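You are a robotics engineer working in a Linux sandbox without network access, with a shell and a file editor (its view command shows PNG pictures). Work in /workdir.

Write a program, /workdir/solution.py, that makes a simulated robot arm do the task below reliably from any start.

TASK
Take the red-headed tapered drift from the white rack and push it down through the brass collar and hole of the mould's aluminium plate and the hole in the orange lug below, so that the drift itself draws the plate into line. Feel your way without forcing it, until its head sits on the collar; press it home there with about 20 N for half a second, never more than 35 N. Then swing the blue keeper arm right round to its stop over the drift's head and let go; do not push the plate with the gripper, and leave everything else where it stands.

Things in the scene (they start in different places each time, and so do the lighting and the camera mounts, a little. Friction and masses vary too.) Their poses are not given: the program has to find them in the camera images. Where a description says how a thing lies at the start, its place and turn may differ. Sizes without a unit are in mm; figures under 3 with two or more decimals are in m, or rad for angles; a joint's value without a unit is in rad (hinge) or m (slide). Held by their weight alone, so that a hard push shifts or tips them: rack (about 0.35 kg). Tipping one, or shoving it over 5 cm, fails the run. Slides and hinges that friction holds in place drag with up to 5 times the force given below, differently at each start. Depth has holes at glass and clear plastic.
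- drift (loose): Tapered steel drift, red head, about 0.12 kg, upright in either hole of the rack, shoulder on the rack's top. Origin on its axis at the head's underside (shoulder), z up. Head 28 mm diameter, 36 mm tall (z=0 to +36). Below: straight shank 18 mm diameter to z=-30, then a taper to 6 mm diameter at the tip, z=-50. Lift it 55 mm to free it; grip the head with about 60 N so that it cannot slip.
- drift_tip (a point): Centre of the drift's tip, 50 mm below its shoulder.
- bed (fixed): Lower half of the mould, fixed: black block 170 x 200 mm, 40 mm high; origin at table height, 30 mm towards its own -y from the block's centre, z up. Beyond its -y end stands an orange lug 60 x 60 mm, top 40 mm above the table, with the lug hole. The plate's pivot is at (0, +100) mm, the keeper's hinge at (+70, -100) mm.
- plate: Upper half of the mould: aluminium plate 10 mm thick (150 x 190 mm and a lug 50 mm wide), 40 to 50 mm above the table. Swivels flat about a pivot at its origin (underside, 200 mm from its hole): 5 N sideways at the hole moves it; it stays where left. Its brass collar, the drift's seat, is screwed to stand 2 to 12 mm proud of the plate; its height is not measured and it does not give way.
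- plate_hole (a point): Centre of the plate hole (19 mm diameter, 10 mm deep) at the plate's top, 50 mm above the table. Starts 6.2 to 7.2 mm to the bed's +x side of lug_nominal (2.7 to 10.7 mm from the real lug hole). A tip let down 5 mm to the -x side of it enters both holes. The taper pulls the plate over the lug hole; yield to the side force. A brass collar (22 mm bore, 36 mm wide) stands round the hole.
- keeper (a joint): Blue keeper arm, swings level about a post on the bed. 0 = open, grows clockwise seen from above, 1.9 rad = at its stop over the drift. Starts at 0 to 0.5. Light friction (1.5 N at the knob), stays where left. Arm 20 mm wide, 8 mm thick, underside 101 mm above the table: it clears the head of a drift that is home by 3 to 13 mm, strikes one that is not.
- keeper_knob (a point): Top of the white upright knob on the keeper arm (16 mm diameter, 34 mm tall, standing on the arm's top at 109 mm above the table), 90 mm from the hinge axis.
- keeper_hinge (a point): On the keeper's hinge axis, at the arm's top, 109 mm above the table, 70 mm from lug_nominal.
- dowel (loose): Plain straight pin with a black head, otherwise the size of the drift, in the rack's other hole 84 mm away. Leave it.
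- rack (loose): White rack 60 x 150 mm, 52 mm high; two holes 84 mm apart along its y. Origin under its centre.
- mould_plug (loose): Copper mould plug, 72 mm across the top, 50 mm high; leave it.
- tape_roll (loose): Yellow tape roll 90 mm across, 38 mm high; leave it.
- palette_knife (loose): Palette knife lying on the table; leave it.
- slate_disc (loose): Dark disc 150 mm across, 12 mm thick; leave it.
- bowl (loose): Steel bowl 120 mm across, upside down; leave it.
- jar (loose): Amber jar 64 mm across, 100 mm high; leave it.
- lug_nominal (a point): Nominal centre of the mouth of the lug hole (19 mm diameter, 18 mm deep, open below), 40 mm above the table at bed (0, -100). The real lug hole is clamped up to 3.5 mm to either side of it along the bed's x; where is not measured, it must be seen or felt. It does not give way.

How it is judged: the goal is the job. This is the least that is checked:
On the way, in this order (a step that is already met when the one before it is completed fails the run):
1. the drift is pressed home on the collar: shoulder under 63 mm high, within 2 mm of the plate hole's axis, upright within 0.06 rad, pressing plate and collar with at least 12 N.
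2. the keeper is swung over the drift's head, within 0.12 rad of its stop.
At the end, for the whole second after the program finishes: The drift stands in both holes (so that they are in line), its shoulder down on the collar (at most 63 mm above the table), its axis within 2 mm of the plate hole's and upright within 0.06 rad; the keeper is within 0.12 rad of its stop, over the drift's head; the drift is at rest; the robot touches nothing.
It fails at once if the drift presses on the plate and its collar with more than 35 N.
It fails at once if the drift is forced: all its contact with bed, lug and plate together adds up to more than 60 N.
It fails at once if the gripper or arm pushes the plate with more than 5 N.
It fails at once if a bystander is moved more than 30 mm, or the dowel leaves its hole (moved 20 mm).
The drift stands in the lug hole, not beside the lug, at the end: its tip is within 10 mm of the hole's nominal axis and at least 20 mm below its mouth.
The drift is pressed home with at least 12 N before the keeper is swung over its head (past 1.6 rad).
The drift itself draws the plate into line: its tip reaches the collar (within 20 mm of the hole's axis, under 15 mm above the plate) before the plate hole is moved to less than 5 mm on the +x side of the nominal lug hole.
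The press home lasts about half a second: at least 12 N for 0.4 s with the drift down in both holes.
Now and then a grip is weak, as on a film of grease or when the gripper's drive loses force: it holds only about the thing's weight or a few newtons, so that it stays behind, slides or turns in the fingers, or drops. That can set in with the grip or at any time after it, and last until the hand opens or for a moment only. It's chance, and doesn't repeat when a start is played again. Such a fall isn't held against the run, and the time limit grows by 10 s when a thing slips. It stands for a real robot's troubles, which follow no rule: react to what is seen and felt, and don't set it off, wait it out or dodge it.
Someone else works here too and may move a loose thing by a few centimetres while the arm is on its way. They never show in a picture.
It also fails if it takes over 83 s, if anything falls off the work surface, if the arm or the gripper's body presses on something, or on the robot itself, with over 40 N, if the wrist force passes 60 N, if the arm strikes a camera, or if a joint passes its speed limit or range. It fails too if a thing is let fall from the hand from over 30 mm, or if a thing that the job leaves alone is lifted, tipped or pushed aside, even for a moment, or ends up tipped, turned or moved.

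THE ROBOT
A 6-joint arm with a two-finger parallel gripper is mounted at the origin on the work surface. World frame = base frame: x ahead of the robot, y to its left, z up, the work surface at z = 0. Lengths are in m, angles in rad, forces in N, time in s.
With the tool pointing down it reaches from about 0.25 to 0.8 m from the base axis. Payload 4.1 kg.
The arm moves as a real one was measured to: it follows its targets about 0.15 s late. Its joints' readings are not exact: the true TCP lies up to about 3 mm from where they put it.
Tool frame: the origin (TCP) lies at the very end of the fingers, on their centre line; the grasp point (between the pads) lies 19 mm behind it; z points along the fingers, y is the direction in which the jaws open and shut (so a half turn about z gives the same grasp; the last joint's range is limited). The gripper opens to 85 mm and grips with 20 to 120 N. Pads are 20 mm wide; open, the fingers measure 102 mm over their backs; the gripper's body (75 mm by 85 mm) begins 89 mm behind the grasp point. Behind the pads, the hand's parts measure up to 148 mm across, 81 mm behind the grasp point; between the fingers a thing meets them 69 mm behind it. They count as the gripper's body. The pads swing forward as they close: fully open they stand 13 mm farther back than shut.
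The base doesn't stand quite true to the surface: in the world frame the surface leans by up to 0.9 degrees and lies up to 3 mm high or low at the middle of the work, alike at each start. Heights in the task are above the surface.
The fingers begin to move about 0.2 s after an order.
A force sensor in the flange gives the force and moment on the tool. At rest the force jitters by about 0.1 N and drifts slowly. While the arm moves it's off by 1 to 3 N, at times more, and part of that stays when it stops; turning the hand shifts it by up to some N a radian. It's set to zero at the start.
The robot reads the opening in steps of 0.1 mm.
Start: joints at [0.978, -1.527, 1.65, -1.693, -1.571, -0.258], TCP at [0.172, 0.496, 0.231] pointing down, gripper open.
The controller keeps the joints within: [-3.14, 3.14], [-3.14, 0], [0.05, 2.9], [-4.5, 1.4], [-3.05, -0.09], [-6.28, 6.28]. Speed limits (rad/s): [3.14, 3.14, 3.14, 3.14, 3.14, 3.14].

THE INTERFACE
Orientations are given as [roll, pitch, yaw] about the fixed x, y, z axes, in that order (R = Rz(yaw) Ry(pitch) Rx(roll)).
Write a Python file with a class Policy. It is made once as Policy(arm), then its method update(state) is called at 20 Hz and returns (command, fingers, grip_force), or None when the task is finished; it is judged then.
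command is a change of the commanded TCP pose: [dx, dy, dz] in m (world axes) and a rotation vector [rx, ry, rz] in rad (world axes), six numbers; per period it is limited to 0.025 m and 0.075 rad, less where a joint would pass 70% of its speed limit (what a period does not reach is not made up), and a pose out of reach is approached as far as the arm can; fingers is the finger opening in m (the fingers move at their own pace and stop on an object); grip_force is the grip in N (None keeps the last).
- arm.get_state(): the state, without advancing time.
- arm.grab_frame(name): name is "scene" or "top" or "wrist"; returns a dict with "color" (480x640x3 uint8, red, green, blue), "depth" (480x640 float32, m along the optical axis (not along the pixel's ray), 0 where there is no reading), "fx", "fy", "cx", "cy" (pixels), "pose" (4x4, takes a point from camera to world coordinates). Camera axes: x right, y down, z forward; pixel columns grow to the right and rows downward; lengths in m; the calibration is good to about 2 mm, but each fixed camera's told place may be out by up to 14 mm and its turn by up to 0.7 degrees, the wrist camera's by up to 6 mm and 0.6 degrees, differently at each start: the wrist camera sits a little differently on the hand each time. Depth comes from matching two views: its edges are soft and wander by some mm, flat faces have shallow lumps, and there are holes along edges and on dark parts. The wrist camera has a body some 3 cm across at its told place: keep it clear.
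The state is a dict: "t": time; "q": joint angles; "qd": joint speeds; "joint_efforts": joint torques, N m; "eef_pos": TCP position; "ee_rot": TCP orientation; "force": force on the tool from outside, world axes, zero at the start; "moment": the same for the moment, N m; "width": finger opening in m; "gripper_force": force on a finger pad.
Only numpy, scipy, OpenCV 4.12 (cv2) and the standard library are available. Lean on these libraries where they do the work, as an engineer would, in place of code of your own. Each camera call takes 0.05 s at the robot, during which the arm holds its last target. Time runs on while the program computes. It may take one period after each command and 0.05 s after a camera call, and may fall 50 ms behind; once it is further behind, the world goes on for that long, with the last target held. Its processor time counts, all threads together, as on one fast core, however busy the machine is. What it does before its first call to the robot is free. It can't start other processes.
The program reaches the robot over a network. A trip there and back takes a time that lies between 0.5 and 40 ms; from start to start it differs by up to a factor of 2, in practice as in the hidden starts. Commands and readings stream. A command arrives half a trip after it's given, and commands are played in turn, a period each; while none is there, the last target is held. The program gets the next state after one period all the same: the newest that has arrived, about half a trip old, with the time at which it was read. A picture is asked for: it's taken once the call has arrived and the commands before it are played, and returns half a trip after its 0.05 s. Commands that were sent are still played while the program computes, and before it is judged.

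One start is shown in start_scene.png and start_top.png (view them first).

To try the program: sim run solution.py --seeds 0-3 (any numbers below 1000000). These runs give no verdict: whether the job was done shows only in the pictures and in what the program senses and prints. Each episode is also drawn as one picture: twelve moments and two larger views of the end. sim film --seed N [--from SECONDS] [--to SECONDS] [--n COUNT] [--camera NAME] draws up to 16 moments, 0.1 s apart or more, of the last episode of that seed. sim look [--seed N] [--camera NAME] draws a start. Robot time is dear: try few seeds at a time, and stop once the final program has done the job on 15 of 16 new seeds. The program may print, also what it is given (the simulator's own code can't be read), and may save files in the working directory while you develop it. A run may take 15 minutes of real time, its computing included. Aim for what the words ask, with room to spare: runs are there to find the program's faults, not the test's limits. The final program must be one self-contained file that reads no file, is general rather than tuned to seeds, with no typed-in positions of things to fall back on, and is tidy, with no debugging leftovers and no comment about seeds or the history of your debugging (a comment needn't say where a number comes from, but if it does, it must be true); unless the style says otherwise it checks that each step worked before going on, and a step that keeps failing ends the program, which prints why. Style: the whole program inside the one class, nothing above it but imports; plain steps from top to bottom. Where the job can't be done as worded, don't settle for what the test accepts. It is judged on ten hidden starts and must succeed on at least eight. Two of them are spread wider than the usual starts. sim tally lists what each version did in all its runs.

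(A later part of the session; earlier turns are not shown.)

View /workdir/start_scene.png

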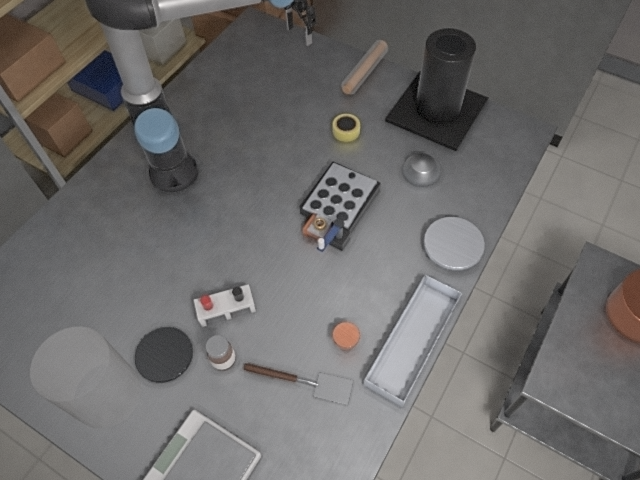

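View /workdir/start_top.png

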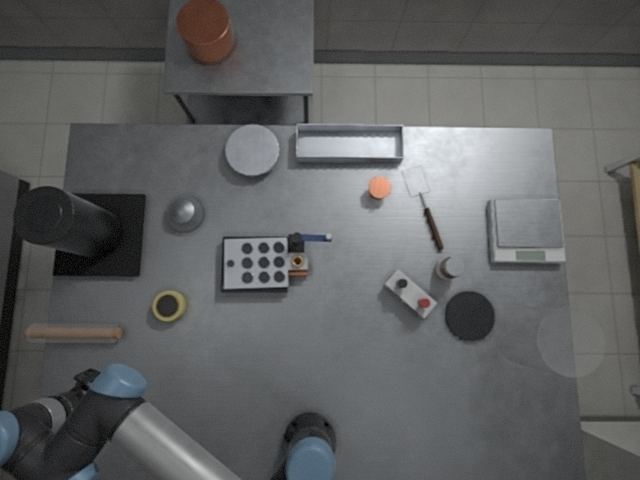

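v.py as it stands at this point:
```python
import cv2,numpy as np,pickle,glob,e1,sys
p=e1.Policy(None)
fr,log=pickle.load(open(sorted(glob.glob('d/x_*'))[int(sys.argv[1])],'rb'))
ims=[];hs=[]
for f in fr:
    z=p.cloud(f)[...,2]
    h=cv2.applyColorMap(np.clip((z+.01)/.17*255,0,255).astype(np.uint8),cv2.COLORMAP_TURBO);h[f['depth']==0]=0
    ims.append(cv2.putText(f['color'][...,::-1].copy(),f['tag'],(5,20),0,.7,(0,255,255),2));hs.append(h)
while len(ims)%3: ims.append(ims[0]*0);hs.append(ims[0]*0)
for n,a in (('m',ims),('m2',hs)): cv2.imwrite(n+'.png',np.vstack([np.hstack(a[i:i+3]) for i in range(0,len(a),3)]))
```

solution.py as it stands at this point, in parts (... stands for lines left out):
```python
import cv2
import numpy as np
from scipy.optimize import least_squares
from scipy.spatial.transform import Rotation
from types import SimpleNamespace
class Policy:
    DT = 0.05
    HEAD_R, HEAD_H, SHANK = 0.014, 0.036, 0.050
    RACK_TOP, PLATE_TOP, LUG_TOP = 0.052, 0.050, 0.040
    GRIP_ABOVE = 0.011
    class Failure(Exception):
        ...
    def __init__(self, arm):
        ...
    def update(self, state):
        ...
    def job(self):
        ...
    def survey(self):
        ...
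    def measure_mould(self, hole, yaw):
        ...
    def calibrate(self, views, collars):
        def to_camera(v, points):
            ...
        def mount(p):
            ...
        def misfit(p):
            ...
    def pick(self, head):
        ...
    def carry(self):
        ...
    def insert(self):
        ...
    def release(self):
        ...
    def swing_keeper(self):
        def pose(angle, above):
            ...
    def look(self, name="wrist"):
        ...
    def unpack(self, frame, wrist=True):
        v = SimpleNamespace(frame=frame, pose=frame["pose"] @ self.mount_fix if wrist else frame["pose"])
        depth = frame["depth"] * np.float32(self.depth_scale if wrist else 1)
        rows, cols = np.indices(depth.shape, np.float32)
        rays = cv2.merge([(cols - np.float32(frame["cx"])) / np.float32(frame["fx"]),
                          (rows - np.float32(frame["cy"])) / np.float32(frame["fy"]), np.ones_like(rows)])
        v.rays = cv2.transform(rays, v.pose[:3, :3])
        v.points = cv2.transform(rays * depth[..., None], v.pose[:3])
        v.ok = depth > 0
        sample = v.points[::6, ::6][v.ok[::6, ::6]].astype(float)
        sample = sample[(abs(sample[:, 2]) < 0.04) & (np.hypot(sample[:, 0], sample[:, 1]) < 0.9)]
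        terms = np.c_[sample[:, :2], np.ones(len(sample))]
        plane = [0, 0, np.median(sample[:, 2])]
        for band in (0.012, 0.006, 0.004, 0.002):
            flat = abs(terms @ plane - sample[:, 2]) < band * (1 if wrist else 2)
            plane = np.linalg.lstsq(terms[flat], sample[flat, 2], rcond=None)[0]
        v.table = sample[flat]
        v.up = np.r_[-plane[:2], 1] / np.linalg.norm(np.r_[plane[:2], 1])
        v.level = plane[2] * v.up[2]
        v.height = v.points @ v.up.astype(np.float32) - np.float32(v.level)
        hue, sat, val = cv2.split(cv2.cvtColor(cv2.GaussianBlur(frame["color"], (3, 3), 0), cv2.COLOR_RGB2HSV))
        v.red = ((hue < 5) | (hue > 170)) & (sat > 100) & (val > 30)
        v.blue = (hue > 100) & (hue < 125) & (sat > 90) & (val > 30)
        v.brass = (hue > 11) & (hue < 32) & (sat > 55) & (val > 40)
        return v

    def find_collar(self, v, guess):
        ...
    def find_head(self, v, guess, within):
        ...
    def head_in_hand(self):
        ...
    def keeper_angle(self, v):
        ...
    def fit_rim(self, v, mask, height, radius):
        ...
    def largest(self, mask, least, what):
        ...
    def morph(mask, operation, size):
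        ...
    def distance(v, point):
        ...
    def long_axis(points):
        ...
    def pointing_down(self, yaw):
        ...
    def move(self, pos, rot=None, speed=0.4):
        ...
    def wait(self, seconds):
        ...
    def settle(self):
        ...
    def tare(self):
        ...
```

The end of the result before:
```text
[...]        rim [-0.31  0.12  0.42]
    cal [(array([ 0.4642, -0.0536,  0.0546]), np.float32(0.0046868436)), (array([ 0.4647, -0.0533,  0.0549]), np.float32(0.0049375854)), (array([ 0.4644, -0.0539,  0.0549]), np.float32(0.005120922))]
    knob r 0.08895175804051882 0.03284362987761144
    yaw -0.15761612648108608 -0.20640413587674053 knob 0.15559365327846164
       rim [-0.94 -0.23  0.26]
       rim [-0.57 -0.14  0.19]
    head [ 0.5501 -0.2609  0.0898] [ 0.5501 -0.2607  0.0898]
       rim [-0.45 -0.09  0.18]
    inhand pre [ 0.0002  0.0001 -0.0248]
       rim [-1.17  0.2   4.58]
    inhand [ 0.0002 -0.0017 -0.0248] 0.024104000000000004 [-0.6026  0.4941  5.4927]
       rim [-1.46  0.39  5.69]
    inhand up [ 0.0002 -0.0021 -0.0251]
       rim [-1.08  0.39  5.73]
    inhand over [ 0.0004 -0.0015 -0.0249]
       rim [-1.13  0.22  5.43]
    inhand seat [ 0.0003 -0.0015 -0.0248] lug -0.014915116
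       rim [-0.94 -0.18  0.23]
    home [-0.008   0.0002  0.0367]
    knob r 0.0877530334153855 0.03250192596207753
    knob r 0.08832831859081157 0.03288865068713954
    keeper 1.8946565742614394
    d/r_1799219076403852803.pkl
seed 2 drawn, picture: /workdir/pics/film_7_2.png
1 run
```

```bash
cd /workdir; cat > v.py <<'E'
import cv2,numpy as np,pickle,glob,sys
np.set_printoptions(precision=2,suppress=True,linewidth=170,threshold=100000)
fn=sys.argv[1] if len(sys.argv)>1 else sorted(glob.glob('d/r_*'))[-1]
D=pickle.load(open(fn,'rb'))
ims=[cv2.putText(f['color'][...,::-1].copy(),f['tag'],(5,20),0,.7,(0,255,255),2) for f in D['fr']]
if len(sys.argv)>2: ims=ims[int(sys.argv[2]):]
ims=ims[:16]
while len(ims)%4: ims.append(ims[0]*0)
cv2.imwrite('m.png',cv2.resize(np.vstack([np.hstack(ims[i:i+4]) for i in range(0,len(ims),4)]),None,fx=.75,fy=.75,interpolation=cv2.INTER_AREA))
print(np.array(D['trace'])[::3]);print(np.array(D['trace2'])[::3])
E
python3 v.py
```

View /workdir/m.png

View /workdir/pics/film_7_2.png

```text
[[ 17.07  -5.     0.     4.    -5.07   0.01   3.9    0.21  -0.09   0.09  24.1 ]
 [ 17.23  -5.     0.     3.1   -5.05   0.02   3.77   0.07   0.38   0.02  24.1 ]
 [ 17.38  -5.     0.     2.2   -5.08   0.02   3.04  -0.17   0.41   0.16  24.1 ]
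 [ 17.52  -5.     0.     1.3   -5.07   0.01   2.18   0.02   0.26  -0.33  24.1 ]
 [ 17.68  -5.     0.     0.41  -5.08   0.01   1.28   0.19   0.24  -0.07  24.1 ]
 [ 17.82  -5.     0.    -0.49  -5.06   0.03   0.39   0.1    0.62  -0.03  24.1 ]
 [ 17.98  -5.     0.    -1.39  -5.07   0.02  -0.52  -0.     0.1    0.41  24.1 ]
 [ 18.12  -5.     0.    -2.28  -5.07   0.02  -1.41   0.07   0.44   0.33  24.1 ]
 [ 18.27  -5.     0.    -3.16  -5.09   0.03  -2.3    0.36   0.77   0.49  24.1 ]
 [ 18.43  -5.     0.    -4.04  -5.07   0.01  -3.19  -0.19   0.45   0.45  24.1 ]
 [ 18.57  -5.     0.    -4.93  -5.07   0.02  -4.06   0.01   0.7    0.02  24.1 ]
 [ 18.73  -5.     0.    -5.82  -5.07   0.03  -4.95   0.31   0.56   0.34  24.1 ]
 [ 18.88  -5.     0.    -6.71  -5.07   0.02  -5.84   0.05   0.53   0.04  24.1 ]
 [ 19.02  -5.     0.    -7.61  -5.08   0.03  -6.75  -0.12   0.44   0.01  24.1 ]
 [ 19.18  -5.     0.    -8.51  -5.07   0.01  -7.63  -0.34   0.7    0.07  24.1 ]
 [ 19.32  -5.     0.    -9.4   -5.07   0.02  -8.53  -0.16   0.65   0.26  24.1 ]
 [ 19.48  -5.     0.   -10.3   -5.08   0.01  -9.44   0.31   0.51   0.07  24.1 ]
 [ 19.62  -5.     0.   -11.2   -5.07   0.01 -10.33  -0.18   0.19  -0.21  24.1 ]
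 [ 19.77  -5.     0.   -12.09  -5.08   0.01 -11.22   0.29   0.36   0.23  24.1 ]
 [ 19.93  -5.     0.   -12.99  -5.06   0.02 -12.11  -0.06   0.51  -0.16  24.1 ]
 [ 20.07  -5.     0.   -13.88  -5.06   0.02 -13.01   0.46   0.3   -0.06  24.1 ]
 [ 20.23  -5.     0.   -14.78  -4.99   0.01 -13.85   0.82   0.77   0.02  24.1 ]
 [ 20.38  -5.     0.   -15.67  -4.88   0.   -14.67   1.51   0.35   0.27  24.1 ]
 [ 20.52  -5.     0.   -16.53  -4.77  -0.   -15.48   2.     0.46   0.73  24.1 ]
 [ 20.68  -5.     0.   -17.39  -4.64   0.   -16.25   2.83   0.81   1.38  24.1 ]
 [ 20.82  -5.     0.   -18.22  -4.53   0.01 -17.04   3.06   0.82   2.44  24.1 ]
 [ 20.98  -5.     0.   -18.98  -4.43   0.02 -17.76   3.11   1.23   4.1   24.1 ]
 [ 21.12  -4.96   0.01 -19.69  -4.53   0.05 -18.54   2.01   1.33   4.74  24.1 ]
 [ 21.27  -4.96   0.01 -20.39  -4.64   0.08 -19.35   1.19   1.76   3.71  24.1 ]
 [ 21.43  -4.96   0.02 -21.11  -4.71   0.11 -20.1    0.42   1.67   4.73  24.1 ]
 [ 21.57  -4.96   0.02 -21.77  -4.78   0.13 -20.81  -0.88   1.47   5.8   24.1 ]
 [ 21.73  -4.96   0.03 -22.39  -4.86   0.15 -21.48  -1.55   1.82   7.01  24.1 ]
 [ 21.88  -4.97   0.04 -22.96  -4.93   0.17 -22.11  -2.02   1.48   7.86  24.1 ]
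 [ 22.02  -5.01   0.04 -23.51  -5.03   0.21 -22.73  -3.15   1.37   8.25  24.1 ]
 [ 22.18  -5.09   0.05 -24.04  -5.12   0.22 -23.29  -3.47   1.99   8.81  24.1 ]
 [ 22.32  -5.19   0.07 -24.53  -5.24   0.25 -23.83  -4.21   1.95   9.28  24.1 ]
 [ 22.48  -5.32   0.09 -25.03  -5.36   0.28 -24.32  -4.59   1.86   9.3   24.1 ]
 [ 22.62  -5.46   0.1  -25.51  -5.51   0.3  -24.82  -4.66   1.73   9.11  24.1 ]
 [ 22.77  -5.59   0.12 -26.06  -5.72   0.33 -25.43  -4.23   1.62   7.36  24.1 ]
 [ 22.93  -5.72   0.14 -26.64  -5.88   0.34 -26.    -4.58   2.07   7.18  24.1 ]
 [ 23.07  -5.86   0.17 -27.2   -6.04   0.37 -26.58  -4.98   2.13   7.57  24.1 ]
 [ 23.23  -6.02   0.2  -27.75  -6.21   0.39 -27.17  -5.07   2.1    7.92  24.1 ]
 [ 23.38  -6.19   0.22 -28.3   -6.37   0.41 -27.7   -5.41   2.22   8.23  24.1 ]
 [ 23.52  -6.37   0.24 -28.84  -6.55   0.43 -28.26  -5.62   1.7    8.14  24.1 ]
 [ 23.68  -6.55   0.26 -29.38  -6.72   0.44 -28.79  -5.35   2.27   8.05  24.1 ]
 [ 23.82  -6.73   0.28 -29.92  -6.9    0.47 -29.34  -5.56   1.71   8.09  24.1 ]
 [ 23.98  -6.91   0.29 -30.45  -7.07   0.49 -29.85  -5.52   1.8    8.26  24.1 ]
 [ 24.12  -7.09   0.31 -30.98  -7.25   0.49 -30.37  -4.93   2.13   8.4   24.1 ]
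 [ 24.27  -7.25   0.34 -31.51  -7.43   0.5  -30.92  -5.07   1.92   8.21  24.1 ]
 [ 24.43  -7.41   0.35 -32.04  -7.59   0.53 -31.45  -5.45   1.77   8.28  24.1 ]
 [ 24.57  -7.59   0.36 -32.57  -7.76   0.52 -31.97  -5.15   1.66   8.27  24.1 ]
 [ 24.73  -7.75   0.37 -33.1   -7.94   0.55 -32.51  -5.44   1.66   8.29  24.1 ]
 [ 24.88  -7.93   0.38 -33.62  -8.12   0.55 -33.04  -5.28   1.61   8.49  24.1 ]
 [ 25.02  -8.11   0.38 -34.14  -8.29   0.55 -33.56  -5.46   1.72   7.94  24.1 ]
 [ 25.18  -8.28   0.4  -34.68  -8.47   0.57 -34.09  -5.51   1.76   7.68  24.1 ]
 [ 25.32  -8.46   0.41 -35.23  -8.63   0.57 -34.61  -5.57   1.83   7.73  24.1 ]
 [ 25.48  -8.62   0.42 -35.87  -8.9    0.61 -35.36  -4.44   1.39   3.6   24.1 ]
 [ 25.62  -8.74   0.42 -36.61  -9.03   0.62 -36.01  -3.84   1.65   3.39  24.1 ]
 [ 25.77  -8.83   0.43 -37.36  -9.13   0.62 -36.73  -3.52   1.44   3.35  24.1 ]
 [ 25.93  -8.92   0.43 -38.11  -9.19   0.63 -37.45  -2.63   1.71   3.58  24.1 ]
 [ 26.07  -8.97   0.43 -38.85  -9.23   0.63 -38.17  -2.67   1.44   3.34  24.1 ]
 [ 26.23  -9.02   0.43 -39.61  -9.27   0.63 -38.92  -2.74   1.58   3.43  24.1 ]
 [ 26.38  -9.08   0.44 -40.36  -9.29   0.62 -39.64  -2.62   1.5    3.18  24.1 ]
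 [ 26.52  -9.12   0.44 -41.12  -9.32   0.64 -40.39  -2.26   1.46   2.96  24.1 ]
 [ 26.68  -9.15   0.44 -41.89  -9.36   0.64 -41.16  -2.15   1.32   2.99  24.1 ]
 [ 26.82  -9.19   0.44 -42.66  -9.39   0.64 -41.91  -2.23   1.31   3.38  24.1 ]
 [ 26.98  -9.22   0.44 -43.41  -9.4    0.64 -42.67  -2.34   1.26   2.95  24.1 ]
 [ 27.12  -9.25   0.44 -44.18  -9.42   0.64 -43.42  -1.97   1.65   2.73  24.1 ]
 [ 27.27  -9.26   0.44 -44.96  -9.42   0.66 -44.18  -1.78   1.61   2.88  24.1 ]
 [ 27.43  -9.28   0.45 -45.73  -9.43   0.64 -44.95  -1.9    1.62   2.85  24.1 ]
 [ 27.57  -9.29   0.45 -46.5   -9.46   0.66 -45.73  -1.49   1.31   2.9   24.1 ]
 [ 27.73  -9.29   0.45 -47.26  -9.45   0.66 -46.49  -1.64   1.9    3.25  24.1 ]
 [ 27.88  -9.29   0.47 -48.02  -9.46   0.66 -47.25  -1.56   1.65   3.12  24.1 ]
 [ 28.02  -9.3    0.49 -48.28  -9.46   0.68 -47.93  -1.36   2.04   2.96  24.1 ]
 [ 28.18  -9.3    0.52 -48.54  -9.45   0.69 -48.27  -1.24   2.     2.78  24.1 ]
 [ 28.32  -9.3    0.53 -48.79  -9.46   0.72 -48.56  -1.54   1.77   3.07  24.1 ]
 [ 28.48  -9.3    0.56 -49.05  -9.45   0.74 -48.8   -1.85   2.11   4.78  24.1 ]
 [ 28.62  -9.35   0.58 -49.25  -9.42   0.77 -48.89  -4.05   2.5    9.11  24.1 ]
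 [ 28.77  -9.49   0.62 -49.39  -9.4    0.77 -48.93  -5.22   2.36  12.26  24.1 ]
 [ 28.93  -9.65   0.66 -49.5   -9.42   0.76 -48.96  -4.83   2.64  13.7   24.1 ]
 [ 29.07  -9.79   0.7  -49.59  -9.47   0.79 -48.99  -4.45   2.06  14.51  24.1 ]
 [ 29.23  -9.92   0.72 -49.67  -9.51   0.79 -49.    -3.89   1.6   14.95  24.1 ]
 [ 29.38 -10.02   0.74 -49.75  -9.55   0.8  -49.02  -3.65   2.09  15.66  24.1 ]
 [ 29.52 -10.11   0.77 -49.81  -9.57   0.81 -49.03  -3.47   1.71  15.96  24.1 ]
 [ 29.68 -10.19   0.77 -49.87  -9.61   0.8  -49.05  -3.15   1.72  16.53  24.1 ]
 [ 29.82 -10.27   0.78 -49.92  -9.63   0.8  -49.06  -2.88   1.8   16.8   24.1 ]
 [ 29.98 -10.33   0.79 -49.96  -9.65   0.81 -49.07  -2.85   1.59  17.35  24.1 ]
 [ 30.12 -10.38   0.79 -50.    -9.66   0.8  -49.07  -2.61   1.51  17.45  24.1 ]
 [ 30.27 -10.43   0.8  -50.04  -9.68   0.78 -49.08  -2.47   1.39  17.97  24.1 ]
 [ 30.43 -10.47   0.81 -50.07  -9.69   0.78 -49.09  -2.18   1.77  18.25  24.1 ]]
[[35.52  0.19 -0.08  0.02 -0.14]
 [35.67  0.28  0.41  0.92  0.14]
 [35.82  0.37  0.77  6.95  3.47]
 [35.97  0.46  0.76  6.14  4.53]
 [36.12  0.55  1.42  5.85  4.73]
 [36.27  0.64  0.6   5.59  4.83]
 [36.42  0.73  0.35  6.57  5.46]
 [36.57  0.82  0.64  6.4   4.75]
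 [36.72  0.91  0.99  6.63  5.32]
 [36.87  1.    1.19  7.    5.96]
 [37.02  1.09  0.46  6.56  4.66]
 [37.17  1.18  0.09  6.82  5.36]
 [37.32  1.27 -0.19  6.92  4.42]
 [37.47  1.36 -0.9   7.55  4.81]
 [37.62  1.45 -1.23  7.1   2.92]
 [37.77  1.54 -1.7   7.58  2.33]
 [37.92  1.63 -3.49  8.2   1.01]
 [38.07  1.72 -3.82  8.87 -0.16]
 [38.22  1.76 -5.76  8.69 -1.41]
 [38.37  1.77 -5.52  7.63 -1.49]
 [38.52  1.79 -5.53  7.98 -1.23]
 [38.67  1.8  -5.42  7.69 -1.54]
 [38.82  1.81 -5.97  7.59 -1.82]
 [38.97  1.82 -5.92  8.   -2.13]
 [39.12  1.83 -5.7   8.4  -2.02]
 [39.27  1.85 -6.44  8.32 -2.1 ]
 [39.42  1.86 -6.36  8.52 -2.77]
 [39.57  1.87 -6.6   8.49 -2.53]
 [39.72  1.88 -6.54  8.66 -2.89]
 [39.87  1.89 -6.88  8.25 -2.81]
 [40.02  1.91 -7.31  8.51 -3.92]
 [40.17  1.92 -7.    8.79 -3.51]
 [40.32  1.93 -7.04  8.49 -3.63]
 [40.47  1.94 -7.7   8.53 -3.84]
 [40.62  1.95 -7.22 10.93 -4.21]]
```

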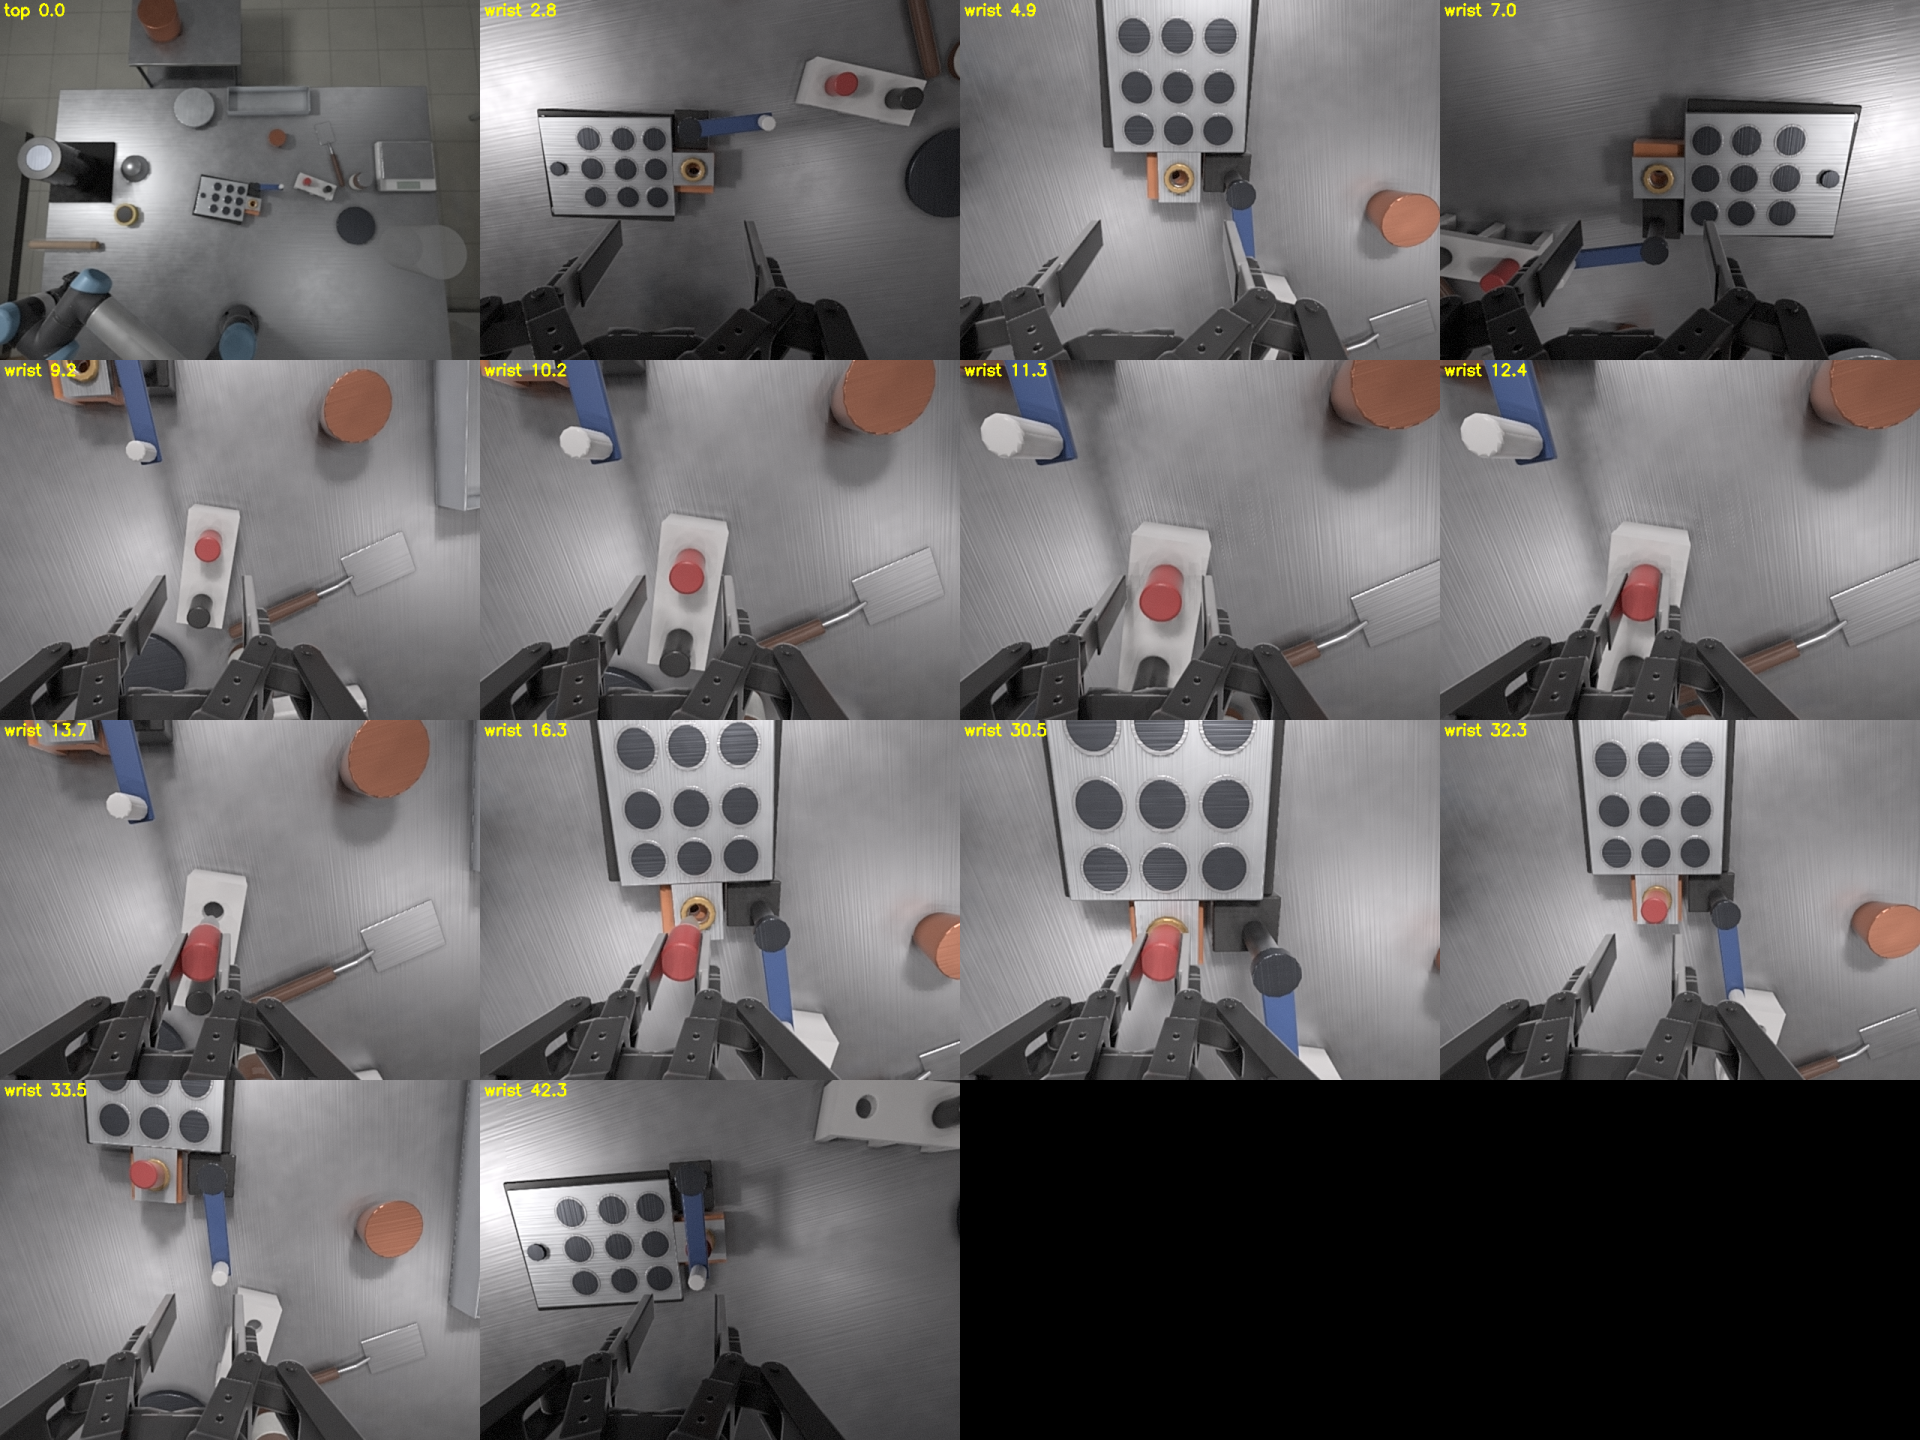

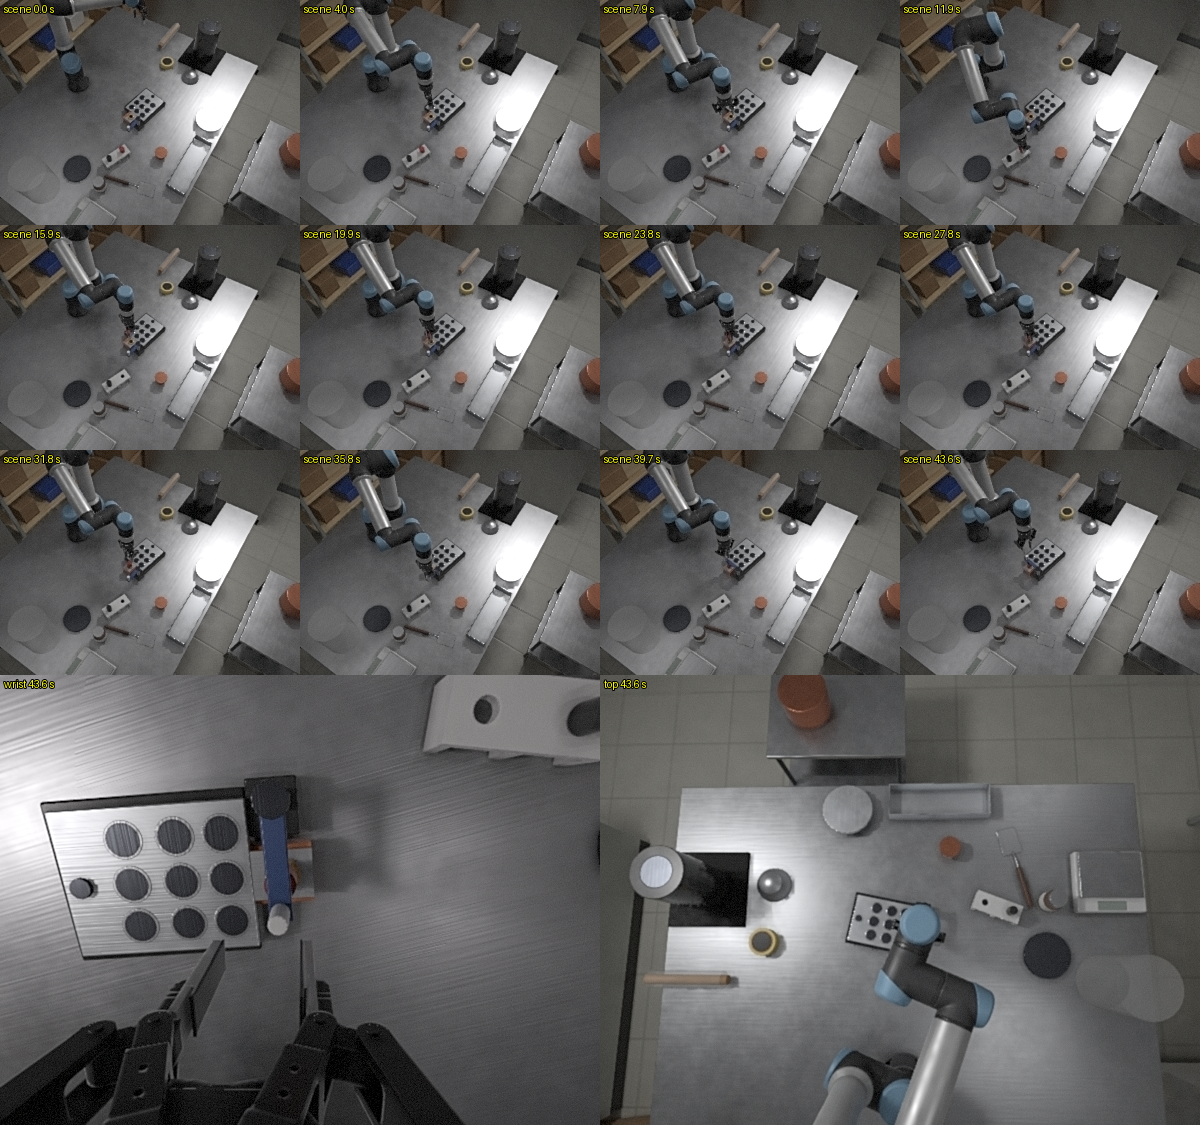

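```bash
cd /workdir; cat > t.py <<'E'
import cv2,numpy as np,pickle,glob,time,solution
from scipy.spatial.transform import Rotation as Rot
from scipy.optimize import least_squares
np.set_printoptions(precision=2,suppress=True,linewidth=150)
D=pickle.load(open(sorted(glob.glob('d/r_*'))[0],'rb'))
p=solution.Policy(None);p.mount_fix=D['v']['mount_fix'];p.depth_scale=D['v']['depth_scale']
def fit(v,red,axis,inhand=None):
    eye=v.pose[:3,3]
    core=p.morph(red,cv2.MORPH_ERODE,7)&v.ok
    pts=v.points[core].astype(float);pts=pts[::max(1,len(pts)//200)]
    c,r=max(cv2.findContours(red.astype(np.uint8),cv2.RETR_EXTERNAL,cv2.CHAIN_APPROX_NONE)[0],key=cv2.contourArea)[:,0].T
    rays=v.rays[r,c].astype(float)[::2];rays/=np.linalg.norm(rays,axis=1)[:,None]
    if inhand is not None:
        pos,R=inhand
        q=eye+rays*(((pos-eye)@R[:,2]-.012)/(rays@R[:,2]))[:,None]
        rays=rays[abs((q-pos)@R[:,1])<.009]
        pts=pts[abs((pts-pos)@R[:,1])<.009]
    dist=np.linalg.norm(pts.mean(0)-eye)
    S=eye+rays[:,None]*np.linspace(dist-.02,dist+.05,71)[:,None]
    px=dist/v.frame['fx']
    B=np.linalg.svd(axis[None])[2][1:]
    def pose(x):
        a=axis+x[3:]@B/18;a=a/np.linalg.norm(a);c=x[:3]/1000
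        if inhand is not None:
            a=a-R[:,1]*(a@R[:,1]);c=c-R[:,1]*((c-pos)@R[:,1])
        return c,a
    def sdf(P,c,a):
        d=P-c;z=d@a;rr=np.sqrt(np.maximum((d*d).sum(-1)-z*z,0))
        return np.maximum(rr-.014,abs(z)-.018)
    def res(x):
        c,a=pose(x);return 1000*np.r_[sdf(S,c,a).min(1)+.5*px,.5*sdf(pts,c,a)]
    x0=np.r_[(pts.mean(0)+.013*rays.mean(0))*1000,0,0]
    f=least_squares(res,x0,loss='soft_l1',f_scale=.4,diff_step=None,max_nfev=30,ftol=1e-4)
    c,a=pose(f.x);return c-.018*a,a,f.cost/len(f.fun),f.nfev
ims=[]
for f in D['fr'][4:13]:
    v=p.unpack(f);st=f['st'];R=Rot.from_euler('xyz',st['ee_rot']).as_matrix()
    red=p.largest(v.red,100,'');t=time.time()
    h,a,c,n=fit(v,red,-v.up,(st['eef_pos'],R) if st['width']<.03 else None);t=time.time()-t
    print(f['tag'],(h-st['eef_pos'])@R*1000,np.degrees(a@R)[:2],round(c,3),n,round(t,3),h*1000)
    hsv=cv2.cvtColor(f['color'],cv2.COLOR_RGB2HSV)[red].astype(int);hsv[:,0]=(hsv[:,0]+90)%180-90;print(np.percentile(hsv,[5,50,95],axis=0).T.ravel())
    r,c=np.nonzero(red);r,c=int(r.mean()),int(c.mean());im=f['color'][...,::-1].copy()
    im2=im.copy();im2[red&~p.morph(red,cv2.MORPH_ERODE,3)]=(0,255,0)
    ims.append(cv2.resize(np.vstack([im[r-70:r+60,c-45:c+45],im2[r-70:r+60,c-45:c+45]]),None,fx=2.3,fy=2.3))
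cv2.imwrite('m.png',np.hstack(ims))
E
python3 t.py
```

View /workdir/m.png

```text
wrist 9.2 [-2.25 -7.44 92.49] [-2.43 -1.08] 0.146 18 0.028 [ 549.07 -261.68   89.87]
[  0.   0.   0. 117. 129. 134. 132. 168. 173.]
wrist 10.2 [-1.12 -0.44 15.  ] [-3.86 -1.09] 0.184 12 0.025 [ 549.43 -261.88   89.94]
[  0.   0.   0. 103. 131. 136. 124. 159. 169.]
wrist 11.3 [ -0.34  -0.22 -24.89] [-2.96 -1.35] 0.184 13 0.031 [ 549.75 -261.01   89.9 ]
[  0.   0.   0. 106. 131. 138. 129. 159. 169.]
wrist 12.4 [ -0.78   0.   -23.1 ] [-1.33 -0.  ] 0.108 20 0.028 [ 550.11 -261.64   88.35]
[  0.   0.   0. 106. 132. 154.  71. 148. 171.]
wrist 13.7 [ -0.59   0.   -22.79] [-2.15 -0.  ] 0.072 20 0.026 [ 550.17 -260.36  157.3 ]
[  0.   0.   0. 108. 132. 158.  66. 148. 171.]
wrist 16.3 [ -0.41  -0.   -23.36] [-1.28 -0.  ] 0.062 16 0.019 [459.67 -51.64 150.16]
[  0.   0.   0. 110. 127. 143.  85. 169. 187.]
wrist 30.5 [ -0.26  -0.   -23.09] [-2.72  0.  ] 0.108 13 0.019 [456.53 -51.25  89.93]
[  0.   0.   2. 108. 125. 141.  94. 179. 198.]
wrist 32.3 [-0.79  0.47 84.56] [-5.38 -1.24] 0.138 15 0.029 [456.21 -51.7   91.61]
[  0.   0.   2. 104. 128. 133. 140. 179. 186.]
wrist 33.5 [ 94.57 -73.28 107.13] [-0.09 -4.54] 0.137 15 0.024 [454.28 -52.02  91.69]
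[  0.   0.   1. 110. 131. 136. 133. 170. 176.]
```

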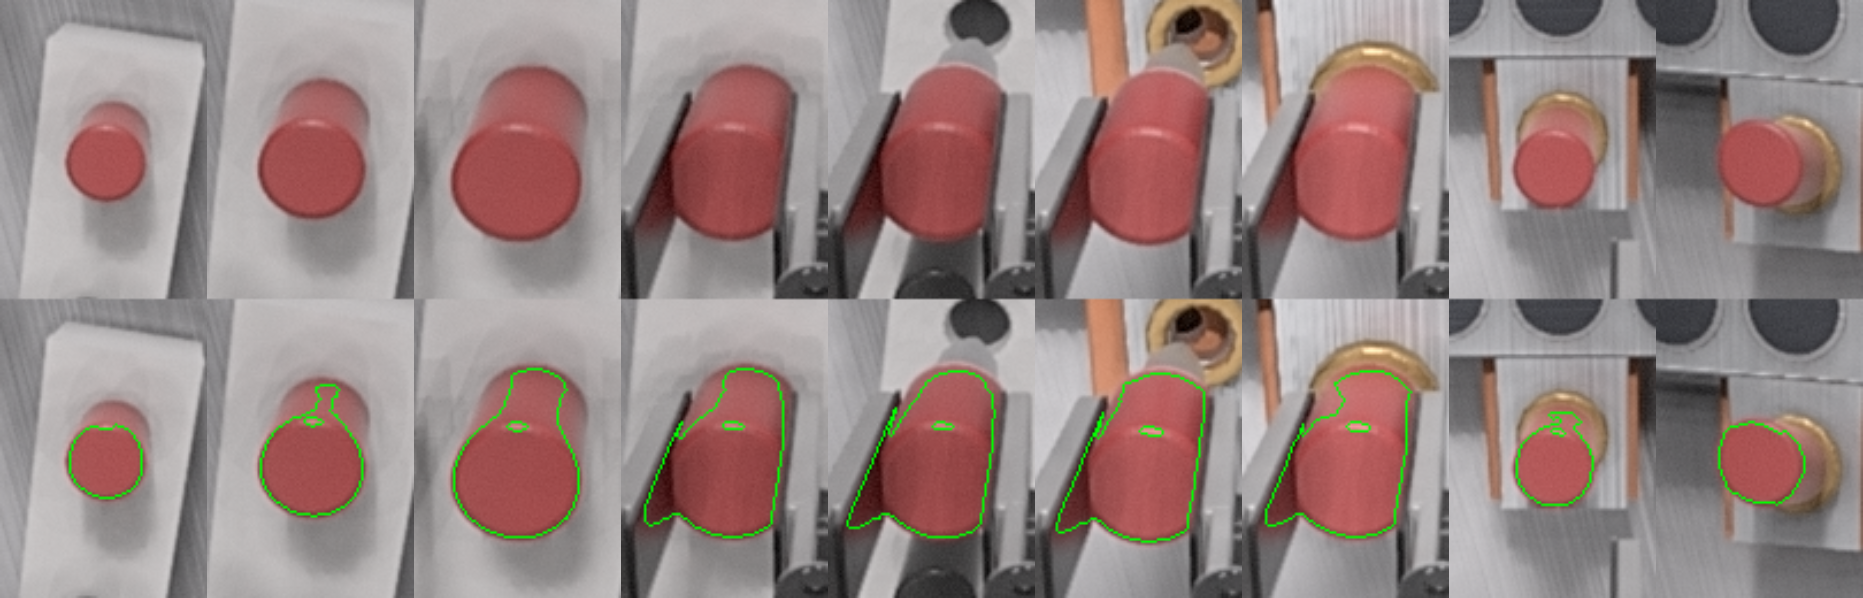

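```bash
cd /workdir; sed -i 's/& (sat > 100) & (val > 30)/\& (sat > 55) \& (val > 30)/' solution.py
cat >> t.py <<'E'
for fn in sorted(glob.glob('d/x_*'))+[None]:
  for f in (pickle.load(open(fn,'rb'))[0][4:8] if fn else D['fr'][4:13]):
    v=p.unpack(f);st=f['st'];R=Rot.from_euler('xyz',st['ee_rot']).as_matrix()
    red=p.largest(v.red&(v.height>.06),100,'')
    h=np.median(v.height[red&v.ok&(v.height>np.percentile(v.height[red&v.ok],90)-.003)])
    top=p.morph(p.morph(red&(abs(v.height-h)<.003),cv2.MORPH_CLOSE,5),cv2.MORPH_ERODE,15)&v.ok
    P=(v.points[top]-st['eef_pos'])@R;c=np.linalg.lstsq(np.c_[P[:,:2],np.ones(len(P))],P[:,2],rcond=None)[0]
    print(f['tag'],len(P),np.degrees(c[:2]), np.degrees(fit(v,p.largest(v.red,100,''),-v.up)[1]@R)[:2])
E
python3 t.py | grep -v '^\['
```

View /workdir/m.png

```text
wrist 9.2 [-2.25 -6.97 92.35] [-1.1  -1.42] 0.063 16 0.031 [ 549.53 -261.77   90.  ]
wrist 10.2 [-0.69 -0.4  15.01] [-0.42 -0.61] 0.056 10 0.017 [ 549.55 -261.46   89.93]
wrist 11.3 [ -1.13  -0.32 -24.96] [ 0.74 -0.47] 0.062 11 0.025 [ 549.49 -261.77   89.99]
wrist 12.4 [ -0.92   0.   -24.47] [ 0.55 -0.  ] 0.03 17 0.019 [ 550.09 -261.76   89.72]
wrist 13.7 [ -1.14  -0.   -24.67] [ 0.45 -0.  ] 0.041 21 0.02 [ 550.07 -260.87  159.19]
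wrist 16.3 [ -0.88  -0.   -24.46] [ 1.11 -0.  ] 0.028 13 0.018 [459.58 -52.09 151.27]
wrist 30.5 [ -0.6    0.   -24.34] [-2.25  0.  ] 0.047 20 0.021 [456.46 -51.56  91.18]
wrist 32.3 [-1.29  0.38 84.52] [-3.61 -1.73] 0.081 18 0.032 [456.02 -52.17  91.65]
wrist 33.5 [ 95.13 -72.73 107.15] [-0.07 -5.01] 0.081 16 0.021 [454.89 -51.53  91.66]
d_180 356 [-0.77  3.43] [-1.32 -1.65]
d_90 314 [0.19 3.04] [-1.92 -2.17]
d_0 316 [ 1.17 -1.53] [-0.08 -0.71]
d_lo 604 [ 0.17 -1.62] [-1.28  0.79]
d_180 348 [-0.28  0.43] [-0.22 -1.38]
d_90 317 [1.07 0.91] [-0.94 -1.5 ]
d_0 384 [-0.41 -1.02] [-3.    0.18]
d_lo 633 [-0.49 -1.38] [-2.13  0.1 ]
wrist 9.2 235 [-0.2  -0.59] [-1.1  -1.42]
wrist 10.2 694 [ 0.   -0.12] [-0.42 -0.61]
wrist 11.3 1152 [-0.84 -0.47] [ 0.74 -0.47]
wrist 12.4 0 [0. 0.] [1.32 1.1 ]
wrist 13.7 0 [0. 0.] [1.53 1.46]
wrist 16.3 0 [0. 0.] [1.46 0.97]
wrist 30.5 0 [0. 0.] [-1.67  0.82]
wrist 32.3 258 [-1.44 -1.14] [-3.61 -1.73]
wrist 33.5 347 [-0.06 -1.17] [-0.07 -5.01]
```

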